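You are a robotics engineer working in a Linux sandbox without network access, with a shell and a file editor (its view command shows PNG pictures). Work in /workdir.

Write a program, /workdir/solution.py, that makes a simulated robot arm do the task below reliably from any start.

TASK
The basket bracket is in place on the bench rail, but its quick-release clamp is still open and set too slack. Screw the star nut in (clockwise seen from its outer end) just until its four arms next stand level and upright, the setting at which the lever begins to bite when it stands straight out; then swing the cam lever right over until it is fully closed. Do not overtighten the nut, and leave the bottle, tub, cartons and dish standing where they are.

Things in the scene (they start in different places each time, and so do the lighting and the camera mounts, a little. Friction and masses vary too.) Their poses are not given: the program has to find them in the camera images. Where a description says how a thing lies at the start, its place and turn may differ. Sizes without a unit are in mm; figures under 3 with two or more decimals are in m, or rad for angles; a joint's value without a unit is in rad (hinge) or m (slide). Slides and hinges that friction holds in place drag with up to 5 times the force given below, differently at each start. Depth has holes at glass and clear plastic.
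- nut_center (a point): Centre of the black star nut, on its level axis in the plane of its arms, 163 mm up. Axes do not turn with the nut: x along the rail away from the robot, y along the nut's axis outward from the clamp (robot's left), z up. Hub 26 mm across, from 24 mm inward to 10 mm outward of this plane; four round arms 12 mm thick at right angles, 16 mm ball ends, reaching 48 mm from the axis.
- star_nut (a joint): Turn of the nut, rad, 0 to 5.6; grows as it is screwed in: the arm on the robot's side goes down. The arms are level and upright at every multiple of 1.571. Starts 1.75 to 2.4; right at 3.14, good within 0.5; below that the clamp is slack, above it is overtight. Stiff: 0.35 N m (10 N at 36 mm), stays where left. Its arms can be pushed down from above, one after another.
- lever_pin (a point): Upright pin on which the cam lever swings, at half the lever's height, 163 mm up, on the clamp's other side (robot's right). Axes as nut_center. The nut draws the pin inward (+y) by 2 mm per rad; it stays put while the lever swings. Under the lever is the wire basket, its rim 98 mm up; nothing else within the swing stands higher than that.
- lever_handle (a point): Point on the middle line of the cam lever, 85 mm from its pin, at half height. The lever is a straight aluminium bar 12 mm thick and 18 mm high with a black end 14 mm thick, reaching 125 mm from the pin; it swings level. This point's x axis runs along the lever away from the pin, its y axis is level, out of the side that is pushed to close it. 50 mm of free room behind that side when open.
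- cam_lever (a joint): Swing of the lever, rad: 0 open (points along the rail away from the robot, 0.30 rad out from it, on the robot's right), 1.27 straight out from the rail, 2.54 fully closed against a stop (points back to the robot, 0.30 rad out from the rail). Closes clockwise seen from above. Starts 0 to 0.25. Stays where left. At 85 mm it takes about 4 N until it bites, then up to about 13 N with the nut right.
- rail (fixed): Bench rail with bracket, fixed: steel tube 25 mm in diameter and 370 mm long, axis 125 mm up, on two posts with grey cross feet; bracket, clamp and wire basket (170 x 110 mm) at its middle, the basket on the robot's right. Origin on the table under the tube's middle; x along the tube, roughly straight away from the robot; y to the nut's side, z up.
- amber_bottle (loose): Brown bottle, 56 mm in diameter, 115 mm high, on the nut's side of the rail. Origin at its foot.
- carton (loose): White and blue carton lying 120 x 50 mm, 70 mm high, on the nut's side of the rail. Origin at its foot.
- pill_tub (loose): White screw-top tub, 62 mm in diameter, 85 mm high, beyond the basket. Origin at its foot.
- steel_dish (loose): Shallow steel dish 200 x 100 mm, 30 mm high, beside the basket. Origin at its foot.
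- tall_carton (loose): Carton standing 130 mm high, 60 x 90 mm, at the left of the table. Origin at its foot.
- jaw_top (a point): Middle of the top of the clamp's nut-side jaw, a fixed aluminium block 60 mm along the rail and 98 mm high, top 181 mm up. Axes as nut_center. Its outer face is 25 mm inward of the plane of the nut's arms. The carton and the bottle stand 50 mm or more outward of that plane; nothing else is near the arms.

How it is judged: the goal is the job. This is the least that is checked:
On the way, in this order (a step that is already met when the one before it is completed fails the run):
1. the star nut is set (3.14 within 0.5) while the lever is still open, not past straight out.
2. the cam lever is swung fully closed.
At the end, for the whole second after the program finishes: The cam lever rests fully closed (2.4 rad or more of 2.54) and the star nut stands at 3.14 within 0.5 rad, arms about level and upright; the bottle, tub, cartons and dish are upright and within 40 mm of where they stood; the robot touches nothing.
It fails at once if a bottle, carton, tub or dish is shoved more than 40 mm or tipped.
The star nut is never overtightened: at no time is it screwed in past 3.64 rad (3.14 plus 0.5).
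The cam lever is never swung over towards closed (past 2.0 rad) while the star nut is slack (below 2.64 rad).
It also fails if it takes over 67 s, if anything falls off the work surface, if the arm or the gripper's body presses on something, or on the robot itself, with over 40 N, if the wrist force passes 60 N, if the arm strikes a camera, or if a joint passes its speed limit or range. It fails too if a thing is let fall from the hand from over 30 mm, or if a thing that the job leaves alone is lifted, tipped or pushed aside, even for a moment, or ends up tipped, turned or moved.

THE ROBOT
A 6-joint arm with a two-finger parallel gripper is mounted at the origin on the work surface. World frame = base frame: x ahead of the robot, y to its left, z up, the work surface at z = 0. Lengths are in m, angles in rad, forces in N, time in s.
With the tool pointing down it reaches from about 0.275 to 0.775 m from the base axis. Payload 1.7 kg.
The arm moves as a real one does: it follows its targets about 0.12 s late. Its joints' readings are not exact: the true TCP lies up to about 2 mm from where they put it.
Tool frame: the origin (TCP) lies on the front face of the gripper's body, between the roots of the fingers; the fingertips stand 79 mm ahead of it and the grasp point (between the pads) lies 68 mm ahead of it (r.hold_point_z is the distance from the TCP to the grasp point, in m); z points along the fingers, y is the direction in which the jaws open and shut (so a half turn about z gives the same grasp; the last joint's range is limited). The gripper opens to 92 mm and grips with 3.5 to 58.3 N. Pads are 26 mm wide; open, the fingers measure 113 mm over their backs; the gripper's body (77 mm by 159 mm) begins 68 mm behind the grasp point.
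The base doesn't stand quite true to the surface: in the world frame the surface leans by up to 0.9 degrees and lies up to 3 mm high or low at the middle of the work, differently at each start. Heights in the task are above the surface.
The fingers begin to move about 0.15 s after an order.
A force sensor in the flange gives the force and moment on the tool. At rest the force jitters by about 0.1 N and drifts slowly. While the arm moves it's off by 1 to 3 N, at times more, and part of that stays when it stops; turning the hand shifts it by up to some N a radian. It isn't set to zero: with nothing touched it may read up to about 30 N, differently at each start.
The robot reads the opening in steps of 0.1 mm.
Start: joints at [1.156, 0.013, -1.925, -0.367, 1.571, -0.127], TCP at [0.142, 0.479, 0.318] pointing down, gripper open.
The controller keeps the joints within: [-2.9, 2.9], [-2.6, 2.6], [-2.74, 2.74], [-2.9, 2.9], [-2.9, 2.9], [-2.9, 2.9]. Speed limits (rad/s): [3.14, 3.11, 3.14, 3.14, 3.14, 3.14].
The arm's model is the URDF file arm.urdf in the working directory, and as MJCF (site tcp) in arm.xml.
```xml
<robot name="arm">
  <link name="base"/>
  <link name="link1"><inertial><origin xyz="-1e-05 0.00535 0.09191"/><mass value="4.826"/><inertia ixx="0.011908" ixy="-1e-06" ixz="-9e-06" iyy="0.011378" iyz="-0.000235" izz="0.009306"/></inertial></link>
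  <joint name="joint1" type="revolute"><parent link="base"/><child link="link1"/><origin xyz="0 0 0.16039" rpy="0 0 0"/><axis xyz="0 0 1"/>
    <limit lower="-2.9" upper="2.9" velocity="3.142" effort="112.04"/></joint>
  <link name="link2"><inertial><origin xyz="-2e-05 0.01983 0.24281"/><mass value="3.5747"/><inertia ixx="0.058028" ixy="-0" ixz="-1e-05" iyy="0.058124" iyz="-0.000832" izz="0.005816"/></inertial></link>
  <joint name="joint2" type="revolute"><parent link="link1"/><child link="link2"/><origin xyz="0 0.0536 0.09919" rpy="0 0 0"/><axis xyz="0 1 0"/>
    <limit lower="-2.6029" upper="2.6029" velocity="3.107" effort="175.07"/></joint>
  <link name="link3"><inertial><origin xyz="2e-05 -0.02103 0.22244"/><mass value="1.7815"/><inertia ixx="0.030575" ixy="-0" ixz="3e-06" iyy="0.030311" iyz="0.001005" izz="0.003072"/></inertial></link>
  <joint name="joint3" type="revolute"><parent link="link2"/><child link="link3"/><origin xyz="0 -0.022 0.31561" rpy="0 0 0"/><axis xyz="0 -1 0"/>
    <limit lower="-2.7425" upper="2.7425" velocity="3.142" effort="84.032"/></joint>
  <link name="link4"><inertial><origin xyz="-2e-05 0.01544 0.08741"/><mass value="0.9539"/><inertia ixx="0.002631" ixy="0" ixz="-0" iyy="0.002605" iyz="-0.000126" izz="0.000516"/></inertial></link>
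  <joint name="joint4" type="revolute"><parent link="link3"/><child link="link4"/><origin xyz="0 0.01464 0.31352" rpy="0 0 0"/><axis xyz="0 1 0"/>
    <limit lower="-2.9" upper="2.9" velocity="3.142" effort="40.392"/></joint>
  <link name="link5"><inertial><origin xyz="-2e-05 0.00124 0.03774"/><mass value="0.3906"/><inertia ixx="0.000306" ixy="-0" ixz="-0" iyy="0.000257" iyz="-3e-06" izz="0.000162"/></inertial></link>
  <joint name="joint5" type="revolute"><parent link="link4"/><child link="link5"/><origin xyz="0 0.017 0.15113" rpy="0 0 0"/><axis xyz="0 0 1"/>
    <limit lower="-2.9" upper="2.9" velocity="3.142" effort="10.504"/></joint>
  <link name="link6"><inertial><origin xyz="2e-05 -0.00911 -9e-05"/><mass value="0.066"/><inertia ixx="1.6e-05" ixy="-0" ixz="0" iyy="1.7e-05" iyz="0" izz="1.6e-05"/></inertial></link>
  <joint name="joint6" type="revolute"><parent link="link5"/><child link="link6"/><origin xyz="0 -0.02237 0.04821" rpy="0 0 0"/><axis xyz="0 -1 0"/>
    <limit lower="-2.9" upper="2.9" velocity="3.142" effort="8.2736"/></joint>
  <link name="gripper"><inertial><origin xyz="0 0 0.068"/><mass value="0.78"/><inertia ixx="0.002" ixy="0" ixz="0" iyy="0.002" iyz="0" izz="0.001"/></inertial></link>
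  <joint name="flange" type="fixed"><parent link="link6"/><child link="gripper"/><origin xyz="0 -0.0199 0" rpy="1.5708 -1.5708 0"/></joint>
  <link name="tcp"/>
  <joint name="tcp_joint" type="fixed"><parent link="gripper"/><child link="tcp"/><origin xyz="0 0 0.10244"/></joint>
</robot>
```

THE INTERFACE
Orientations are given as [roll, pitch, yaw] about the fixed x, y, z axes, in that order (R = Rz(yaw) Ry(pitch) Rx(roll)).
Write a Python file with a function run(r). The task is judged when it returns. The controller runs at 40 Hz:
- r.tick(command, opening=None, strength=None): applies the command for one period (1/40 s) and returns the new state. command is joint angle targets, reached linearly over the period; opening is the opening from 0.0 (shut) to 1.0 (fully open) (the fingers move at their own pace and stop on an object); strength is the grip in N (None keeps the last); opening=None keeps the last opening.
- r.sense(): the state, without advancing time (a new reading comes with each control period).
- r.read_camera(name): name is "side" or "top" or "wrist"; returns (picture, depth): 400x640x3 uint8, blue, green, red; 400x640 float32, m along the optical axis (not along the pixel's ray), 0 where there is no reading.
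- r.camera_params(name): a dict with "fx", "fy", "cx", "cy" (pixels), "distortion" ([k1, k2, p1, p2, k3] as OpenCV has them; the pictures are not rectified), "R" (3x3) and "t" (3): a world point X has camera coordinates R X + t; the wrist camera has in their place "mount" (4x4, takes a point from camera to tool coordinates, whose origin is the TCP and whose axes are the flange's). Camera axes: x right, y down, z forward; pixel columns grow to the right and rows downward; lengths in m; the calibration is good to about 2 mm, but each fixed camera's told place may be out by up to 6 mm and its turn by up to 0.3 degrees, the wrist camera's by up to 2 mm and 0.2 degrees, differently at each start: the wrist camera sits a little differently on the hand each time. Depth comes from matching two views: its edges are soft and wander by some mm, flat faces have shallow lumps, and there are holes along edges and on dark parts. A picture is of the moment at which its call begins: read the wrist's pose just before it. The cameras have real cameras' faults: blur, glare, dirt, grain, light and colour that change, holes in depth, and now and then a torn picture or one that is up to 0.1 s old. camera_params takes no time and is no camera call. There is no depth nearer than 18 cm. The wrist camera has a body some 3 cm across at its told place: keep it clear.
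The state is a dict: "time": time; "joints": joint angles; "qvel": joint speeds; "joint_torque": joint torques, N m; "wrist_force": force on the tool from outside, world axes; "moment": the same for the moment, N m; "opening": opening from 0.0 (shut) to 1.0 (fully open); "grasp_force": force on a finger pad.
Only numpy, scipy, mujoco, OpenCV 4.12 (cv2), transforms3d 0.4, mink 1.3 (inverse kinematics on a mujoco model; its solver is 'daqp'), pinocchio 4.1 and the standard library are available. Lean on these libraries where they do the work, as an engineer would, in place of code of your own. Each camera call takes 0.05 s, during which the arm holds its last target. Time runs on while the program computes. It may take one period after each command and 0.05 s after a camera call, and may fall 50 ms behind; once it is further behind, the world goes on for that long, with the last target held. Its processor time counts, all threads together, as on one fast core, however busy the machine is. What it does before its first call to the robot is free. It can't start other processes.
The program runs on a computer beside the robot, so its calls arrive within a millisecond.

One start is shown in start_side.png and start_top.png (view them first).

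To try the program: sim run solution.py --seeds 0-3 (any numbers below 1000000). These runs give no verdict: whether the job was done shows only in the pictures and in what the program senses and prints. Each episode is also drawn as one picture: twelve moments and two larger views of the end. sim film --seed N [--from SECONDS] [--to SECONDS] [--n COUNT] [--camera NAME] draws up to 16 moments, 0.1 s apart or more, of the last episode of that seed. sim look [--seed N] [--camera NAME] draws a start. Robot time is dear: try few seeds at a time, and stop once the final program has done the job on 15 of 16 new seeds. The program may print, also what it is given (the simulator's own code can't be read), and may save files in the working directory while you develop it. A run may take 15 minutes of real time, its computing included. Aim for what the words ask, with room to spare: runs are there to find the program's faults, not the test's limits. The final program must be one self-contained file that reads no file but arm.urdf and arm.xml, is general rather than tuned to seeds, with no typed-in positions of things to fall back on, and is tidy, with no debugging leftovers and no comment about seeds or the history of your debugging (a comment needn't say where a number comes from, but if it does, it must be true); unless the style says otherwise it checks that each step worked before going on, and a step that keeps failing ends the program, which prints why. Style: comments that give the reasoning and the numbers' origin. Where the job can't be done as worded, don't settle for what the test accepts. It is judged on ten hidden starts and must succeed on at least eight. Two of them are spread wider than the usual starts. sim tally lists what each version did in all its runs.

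View /workdir/start_side.png

View /workdir/start_top.png

```bash
cd /workdir; ls -la; cat arm.xml; sim --help; nproc
```

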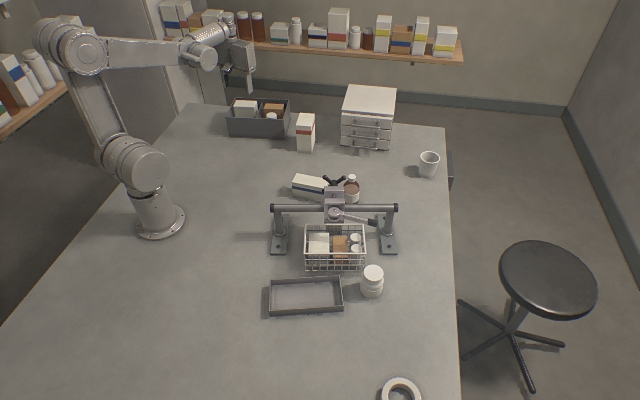

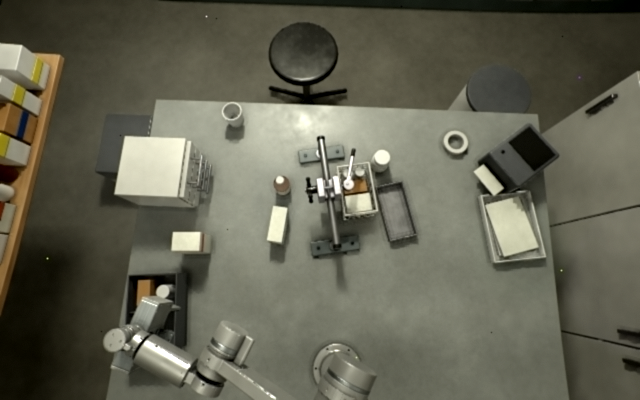

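```text
total 632
drwxr-xr-x  3 agent agent   4096 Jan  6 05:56 .
drwxr-xr-x 23 root  root    4096 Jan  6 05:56 ..
-rw-r--r--  1 agent agent   3044 Jan  1  1970 arm.urdf
-rw-r--r--  1 agent agent   2080 Jan  1  1970 arm.xml
drwxr-xr-x  2 agent agent   4096 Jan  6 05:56 pics
-rw-r--r--  1 agent agent 328569 Jan  1  1970 start_side.png
-rw-r--r--  1 agent agent 293211 Jan  1  1970 start_top.png
<mujoco model="arm">
  <compiler angle="radian" eulerseq="XYZ"/>
  <worldbody>
    <body name="link1" pos="0 0 0.16039" euler="0 0 0">
      <joint name="joint1" axis="0 0 1" range="-2.9 2.9" armature="2.47"/>
      <inertial pos="-1e-05 0.00535 0.09191" mass="4.826" fullinertia="0.011908 0.011378 0.009306 -1e-06 -9e-06 -0.000235"/>
      <body name="link2" pos="0 0.0536 0.09919" euler="0 0 0">
        <joint name="joint2" axis="0 1 0" range="-2.6029 2.6029" armature="6.54"/>
        <inertial pos="-2e-05 0.01983 0.24281" mass="3.5747" fullinertia="0.058028 0.058124 0.005816 -0 -1e-05 -0.000832"/>
        <body name="link3" pos="0 -0.022 0.31561" euler="0 0 0">
          <joint name="joint3" axis="0 -1 0" range="-2.7425 2.7425" armature="2.24"/>
          <inertial pos="2e-05 -0.02103 0.22244" mass="1.7815" fullinertia="0.030575 0.030311 0.003072 -0 3e-06 0.001005"/>
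          <body name="link4" pos="0 0.01464 0.31352" euler="0 0 0">
            <joint name="joint4" axis="0 1 0" range="-2.9 2.9" armature="0.344"/>
            <inertial pos="-2e-05 0.01544 0.08741" mass="0.9539" fullinertia="0.002631 0.002605 0.000516 0 -0 -0.000126"/>
            <body name="link5" pos="0 0.017 0.15113" euler="0 0 0">
              <joint name="joint5" axis="0 0 1" range="-2.9 2.9" armature="0.0664"/>
              <inertial pos="-2e-05 0.00124 0.03774" mass="0.3906" fullinertia="0.000306 0.000257 0.000162 -0 -0 -3e-06"/>
              <body name="link6" pos="0 -0.02237 0.04821" euler="0 0 0">
                <joint name="joint6" axis="0 -1 0" range="-2.9 2.9" armature="0.0193"/>
                <inertial pos="2e-05 -0.00911 -9e-05" mass="0.066" fullinertia="1.6e-05 1.7e-05 1.6e-05 -0 0 0"/>
                <body name="gripper" pos="0 -0.0199 0" euler="1.5708 -1.5708 0">
                  <inertial pos="0 0 0.068" mass="0.78" diaginertia="0.002 0.002 0.001"/>
                  <site name="tcp" pos="0 0 0.10244"/>
                </body>
              </body>
            </body>
          </body>
        </body>
      </body>
    </body>
  </worldbody>
</mujoco>usage: sim [-h] {run,look,film,tally} ...

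positional arguments:
  {run,look,film,tally}

options:
  -h, --help            show this help message and exit
4
```

```bash
cd /workdir; for c in run look film tally; do sim $c --help; done; ls pics; python -c "import matplotlib" ; python --version
```

```bash
cd /workdir; python -c "
import cv2
a=cv2.imread('start_side.png')[150:300,250:420];b=cv2.imread('start_top.png')[120:270,250:420]
cv2.imwrite('z.png',cv2.resize(cv2.hconcat([a,b]),None,fx=4,fy=4,interpolation=cv2.INTER_CUBIC))"
```

View /workdir/z.png

```text
usage: sim run [-h] [--seeds SEEDS] [--film] program

positional arguments:
  program

options:
  -h, --help     show this help message and exit
  --seeds SEEDS
  --film
usage: sim look [-h] [--seed SEED] [--camera CAMERA]

options:
  -h, --help       show this help message and exit
  --seed SEED
  --camera CAMERA
usage: sim film [-h] [--seed SEED] [--from START] [--to STOP] [--n N]
                [--camera CAMERA]

options:
  -h, --help       show this help message and exit
  --seed SEED
  --from START
  --to STOP
  --n N
  --camera CAMERA
usage: sim tally [-h] [program]

positional arguments:
  program

options:
  -h, --help  show this help message and exit
Python 3.13.15
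Traceback (most recent call last):
  File "<string>", line 1, in <module>
    import matplotlib
ModuleNotFoundError: No module named 'matplotlib'
```

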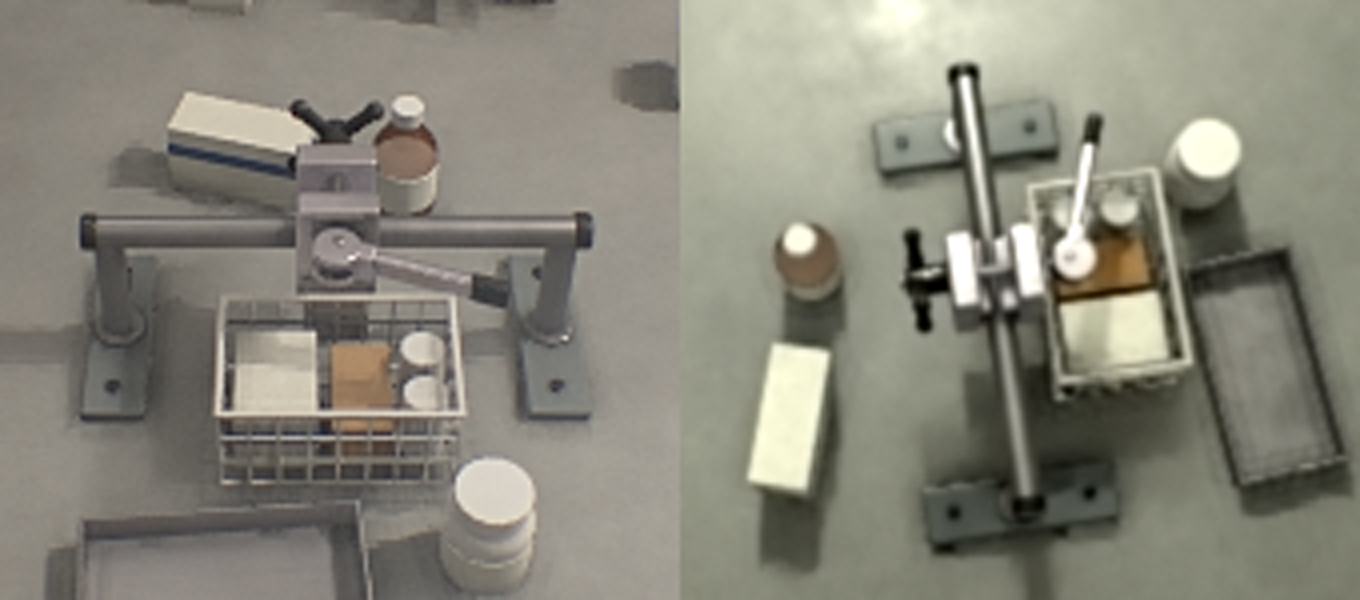

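```bash
cd /workdir; for s in 0 1 2 3 4 5; do sim look --seed $s --camera top; done; sim look --seed 0 --camera wrist; ls pics
mkdir -p data; cat > probe0.py <<'E'
import numpy as np,pickle
def run(r):
    d={}
    for n in ('top','side','wrist'):
        d[n]=(r.read_camera(n),r.camera_params(n)); print(n,r.camera_params(n))
    print(r.sense(), r.hold_point_z, dir(r))
    pickle.dump(d,open('data/p0.pkl','wb'))
E
sim run probe0.py --seeds 0
```

```text
picture: /workdir/pics/look_1.png
picture: /workdir/pics/look_2.png
picture: /workdir/pics/look_3.png
picture: /workdir/pics/look_4.png
picture: /workdir/pics/look_5.png
picture: /workdir/pics/look_6.png
picture: /workdir/pics/look_7.png
look_1.png
look_2.png
look_3.png
look_4.png
look_5.png
look_6.png
look_7.png
seed 0: ran (1.57 s, 0.12 s of it while the program computed)
  peaks (forces smoothed over 0.04 s; joint_speed as a share of its limit): {'wrist_N': 0.01, 'joint_speed': 0.0}
  printed:
    top {'fx': 354.90000000000003, 'fy': 354.90000000000003, 'cx': 319.5, 'cy': 199.5, 'distortion': array([-0.05,  0.06,  0.  ,  0.  ,  0.  ]), 'R': array([[-0.02378756, -0.99966059, -0.01062368],
           [-0.97304169,  0.02558997, -0.22920521],
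           [ 0.22939927,  0.00488505, -0.97332015]]), 't': array([0.06627135, 0.55611619, 1.14316115])}
    side {'fx': 385.01666666666665, 'fy': 385.1333333333334, 'cx': 322.5444444444445, 'cy': 201.2722222222222, 'distortion': array([ 5.900e-03, -4.444e-02, -1.500e-04, -7.000e-05,  3.001e-02]), 'R': array([[ 0.98497455,  0.17253778,  0.00747319],
           [ 0.12454523, -0.67968812, -0.72285029],
           [-0.11963954,  0.71291989, -0.69096426]]), 't': array([-0.54549592,  0.06244367,  1.25094249])}
    wrist {'fx': 225.63333333333333, 'fy': 241.16666666666666, 'cx': 316.0, 'cy': 197.0, 'distortion': array([0., 0., 0., 0., 0.]), 'mount': array([[-8.75309628e-04, -9.67092487e-01, -2.54423573e-01,
             7.08569348e-02],
           [ 9.99999512e-01, -7.30133991e-04, -6.65040984e-04,
             9.57735987e-03],
           [ 4.57392840e-04, -2.54424031e-01,  9.67092655e-01,
            -8.28152355e-02],
           [ 0.00000000e+00,  0.00000000e+00,  0.00000000e+00,
             1.00000000e+00]])}
    {'time': 0.2667, 'joints': array([ 1.15617646,  0.01329473, -1.92597675, -0.36717068,  1.5707783 ,
           -0.12673439]), 'qvel': array([ 2.92559400e-04, -8.96087401e-04, -1.38225229e-03, -2.29934881e-05,
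            5.57153171e-04,  1.12618545e-04]), 'joint_torque': array([  0.08057407, -18.43389183,  13.02585889,  -3.14334659,
            -0.02208719,  -0.03824926]), 'wrist_force': array([  4.24573663,   7.80937914, -13.3735223 ]), 'moment': array([ 0.20815356, -0.26016694, -0.0920367 ]), 'grasp_force': 0.0, 'opening': 0.9995975636284534} 0.0678 ['MotionError', '__class__', '__delattr__', '__dict__', '__dir__', '__doc__', '__eq__', '__format__', '__ge__', '__getattribute__', '__getstate__', '__gt__', '__hash__', '__init__', '__init_subclass__', '__le__', '__lt__', '__module__', '__ne__', '__new__', '__reduce__', '__reduce_ex__', '__repr__', '__setattr__', '__sizeof__', '__str__', '__subclasshook__', '__weakref__', 'camera_params', 'hold_point_z', 'read_camera', 'sense', 'tick']
1 run
```

```bash
cd /workdir; python -c "
import cv2
im=[cv2.imread(f'pics/look_{i}.png') for i in range(1,7)];print(im[0].shape)
im=[cv2.resize(i,(640,400)) for i in im]
cv2.imwrite('z.png',cv2.vconcat([cv2.hconcat(im[i:i+2]) for i in (0,2,4)]))
import pickle,numpy as np
d=pickle.load(open('data/p0.pkl','rb'))
o=[]
for n in d:
  (p,z),c=d[n]
  o.append(cv2.hconcat([p,cv2.applyColorMap((np.clip(z/(1.5 if n!='wrist' else .6),0,1)*255*(3 if n!='wrist' else 1)%256).astype('uint8'),cv2.COLORMAP_TURBO)]))
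cv2.imwrite('z2.png',cv2.vconcat(o))
"
```

View /workdir/z.png

View /workdir/z2.png

```text
(400, 640, 3)
```

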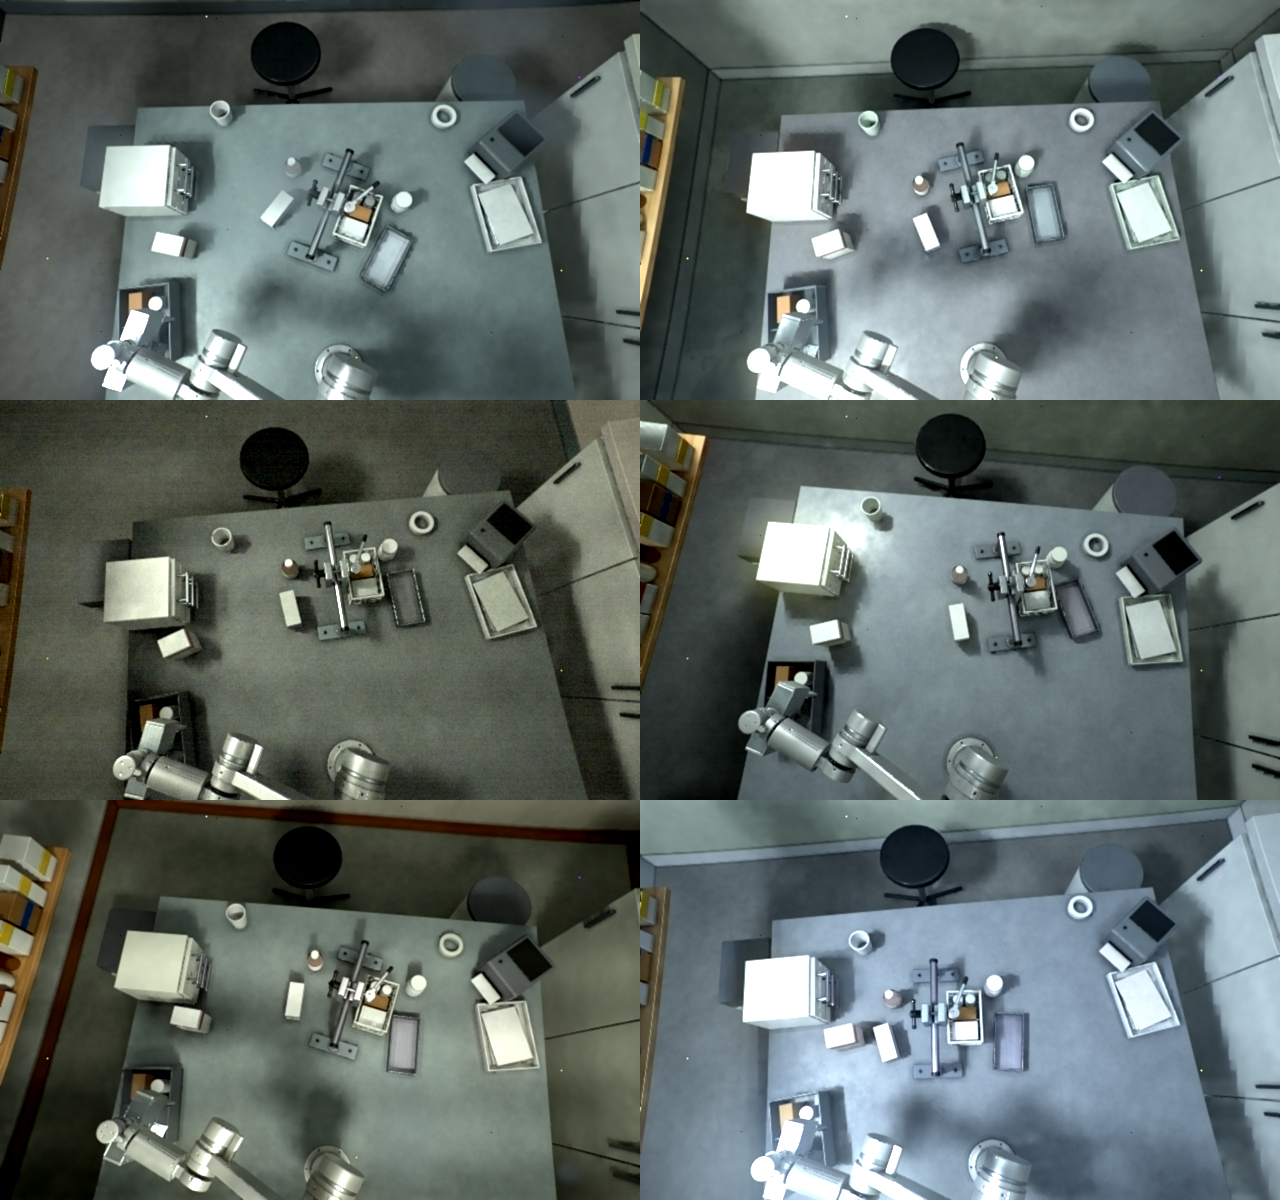

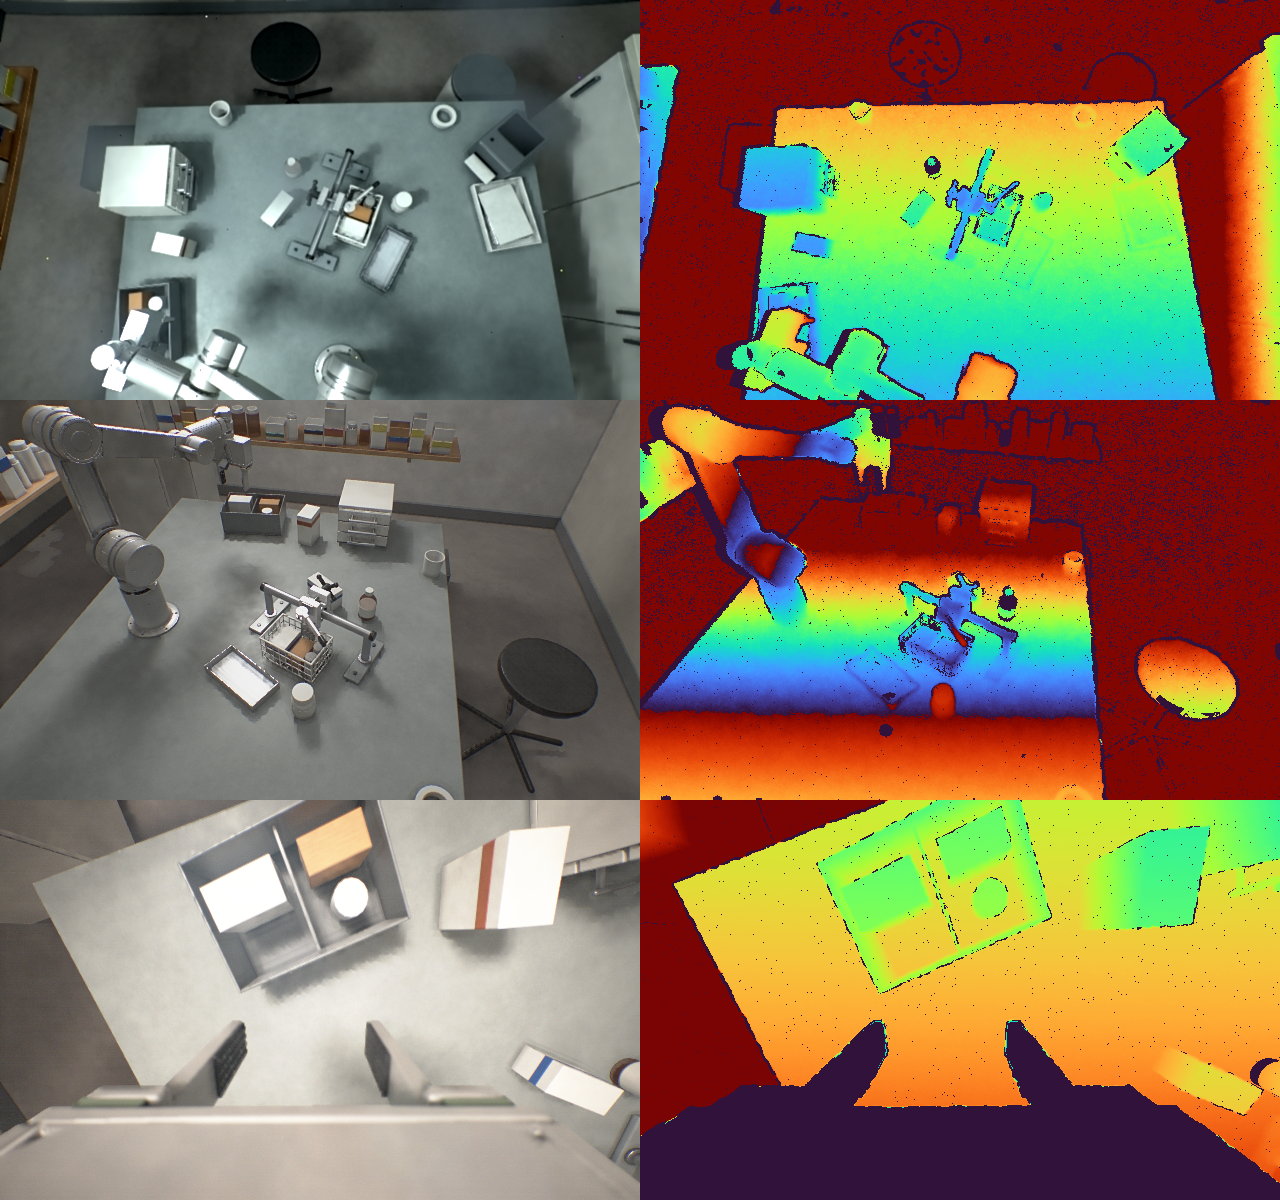

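```bash
cd /workdir; cat > base.py <<'E'
import cv2, mink, mujoco, numpy as np
from scipy.spatial.transform import Rotation, Slerp
DT=1/40
def pose(R,p):
    T=np.eye(4);T[:3,:3]=R;T[:3,3]=p;return T
def rot(ax,a): return Rotation.from_euler(ax,a).as_matrix()
def down(yaw): return rot('z',yaw)@np.diag([1.,-1,-1])
class Arm:
    def __init__(s,r):
        s.model=mujoco.MjModel.from_xml_path('arm.xml'); s.cfg=mink.Configuration(s.model)
        s.task=mink.FrameTask('tcp','site',1.0,0.3); s.r=r
        if r: s.state=r.sense(); s.q=np.array(s.state['joints'])
    def fk(s,q):
        s.cfg.update(np.array(q)); return s.cfg.get_transform_frame_to_world('tcp','site').as_matrix()
    def ik(s,T,q):
        s.cfg.update(np.array(q)); s.task.set_target(mink.SE3.from_matrix(T))
        for _ in range(60):
            if np.linalg.norm(s.task.compute_error(s.cfg))<2e-5: return s.cfg.q.copy()
            v=mink.solve_ik(s.cfg,[s.task],1.0,'daqp',damping=1e-5)
            s.cfg.integrate_inplace(v/max(1,np.abs(v).max()/0.3),1.0)
        raise RuntimeError('reach')
    def tick(s,q,**k):
        s.q=q; s.state=s.r.tick(q,**k); return s.state
    def hold(s,t,**k):
        for _ in range(round(t/DT)): s.tick(s.q,**k)
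    def move(s,T,speed=1.2,**k):
        q0=s.q;q1=s.ik(T,q0);n=int(max(.5,1.875*np.abs(q1-q0).max()/speed)/DT)
        for u in np.arange(1,n+1)/n: s.tick(q0+(q1-q0)*u**3*(10-15*u+6*u*u),**k)
def cloud(depth,c,T):
    v,u=np.nonzero(depth>0)
    K=np.array([[c['fx'],0,c['cx']],[0,c['fy'],c['cy']],[0,0,1]])
    xy=cv2.undistortPoints(np.c_[u,v].astype('f4')[:,None],K,np.array(c['distortion']))[:,0]
    return (np.c_[xy,np.ones(len(u))]*depth[v,u,None])@T[:3,:3].T+T[:3,3]
def coarse(P):
    cell=.005;x0,y0=.1,-.6;n=(190,240)
    ij=np.floor((P[:,:2]-[x0,y0])/cell).astype(int);ok=(ij>=0).all(1)&(ij<n).all(1)
    H=np.zeros(n,'f4');np.maximum.at(H,tuple(ij[ok].T),P[ok,2])
    tube=((H>.112)&(H<.15)).astype('f4');clamp=((H>.155)&(H<.2)).astype('f4');high=(H>.112).astype('f4')
    g=np.arange(-46,47)*cell;X,Y=np.meshgrid(g,g,indexing='ij');best=(-9,)
    for yaw in np.arange(-.9,.9,.03):
        a=abs(X*np.cos(yaw)+Y*np.sin(yaw));b=abs(-X*np.sin(yaw)+Y*np.cos(yaw))
        f=lambda I,m:cv2.filter2D(I,-1,(m/m.sum()).astype('f4'))
        S=f(tube,(a>.04)&(a<.185)&(b<.0125))+.5*f(clamp,(a<.03)&(b<.04))-f(high,((a>.06)&(a<.185)&(b>.02)&(b<.04))|((a>.19)&(a<.22)&(b<.02)))
        i=np.unravel_index(S.argmax(),n)
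        if S[i]>best[0]:best=(S[i],x0+(i[0]+.5)*cell,y0+(i[1]+.5)*cell,yaw)
    return best
E
cat > probe1.py <<'E'
exec(open('base.py').read())
import pickle
def run(r):
    A=Arm(r);d={}
    for n in('top','side'):
        c=r.camera_params(n);d[n]=(*r.read_camera(n),c,np.linalg.inv(pose(c['R'],c['t'])))
    s,x,y,yaw=coarse(cloud(*d['top'][1:]));print(s,x,y,yaw);d['coarse']=(x,y,yaw)
    F=pose(rot('z',yaw),[x,y,0]);c=r.camera_params('wrist');M=np.array(c['mount'])
    def look(name,target,R,dist,**k):
        Rc=F[:3,:3]@R@M[:3,:3]
        p=(F@np.r_[target,1])[:3]-dist*Rc[:,2]
        A.move(pose(Rc,p)@np.linalg.inv(M),**k);A.hold(.4)
        q=r.sense()['joints'];d[name]=(*r.read_camera('wrist'),c,A.fk(q)@M);print(name,np.round(q,2),A.fk(q)[:3,3].round(3),r.sense()['time'],r.sense()['wrist_force'].round(1))
    look('a',[0,0,.163],down(0),.27)
    look('b',[0,.06,.163],down(np.pi/2)@rot('y',-.45),.25)
    look('c',[0,-.06,.163],down(np.pi/2)@rot('y',.26),.27,opening=0)
    pickle.dump(d,open('data/p1_%d.pkl'%round(x*1e3+yaw*1e5),'wb'))
E
python - <<'E'
exec(open('base.py').read())
import pickle
d=pickle.load(open('data/p0.pkl','rb'));(p,z),c=d['top']
import time;t=time.time()
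print(coarse(cloud(z,c,np.linalg.inv(pose(c['R'],c['t'])))),time.time()-t)
A=Arm(None);q=np.array([1.156, 0.013, -1.925, -0.367, 1.571, -0.127]);print(A.fk(q).round(3))
M=d['wrist'][1]['mount']
for tg,R,dist in (([0,0,.163],down(0),.27),([0,.06,.163],down(np.pi/2)@rot('y',-.45),.25),([0,-.06,.163],down(np.pi/2)@rot('y',.26),.27)):
    Rc=R@M[:3,:3];T=pose(Rc,np.array(tg)+[.55,0,0]-dist*Rc[:,2])@np.linalg.inv(M);q=A.ik(T,q);print(q.round(2),Rc[:,2].round(2),(T@[0,0,.079,1]).round(3))
E
```

```text
(np.float32(1.1915768), np.float64(0.5325), np.float64(0.01750000000000007), np.float64(-0.38999999999999957)) 3.6591813564300537
[[ 0.284  0.959 -0.     0.142]
 [ 0.959 -0.284 -0.     0.479]
 [-0.    -0.    -1.     0.318]
 [ 0.     0.     0.     1.   ]]
[-0.1   0.14 -1.71 -0.28  1.57 -0.1 ] [-0.25  0.   -0.97] [0.548 0.009 0.262 1.   ]
[ 0.22  0.24 -1.68 -0.24  1.13 -1.33] [-0.   -0.65 -0.76] [0.541 0.088 0.238 1.   ]
[-0.38  0.17 -1.65 -0.15  1.81 -1.96] [-0.  0. -1.] [ 0.541 -0.088  0.258  1.   ]
```

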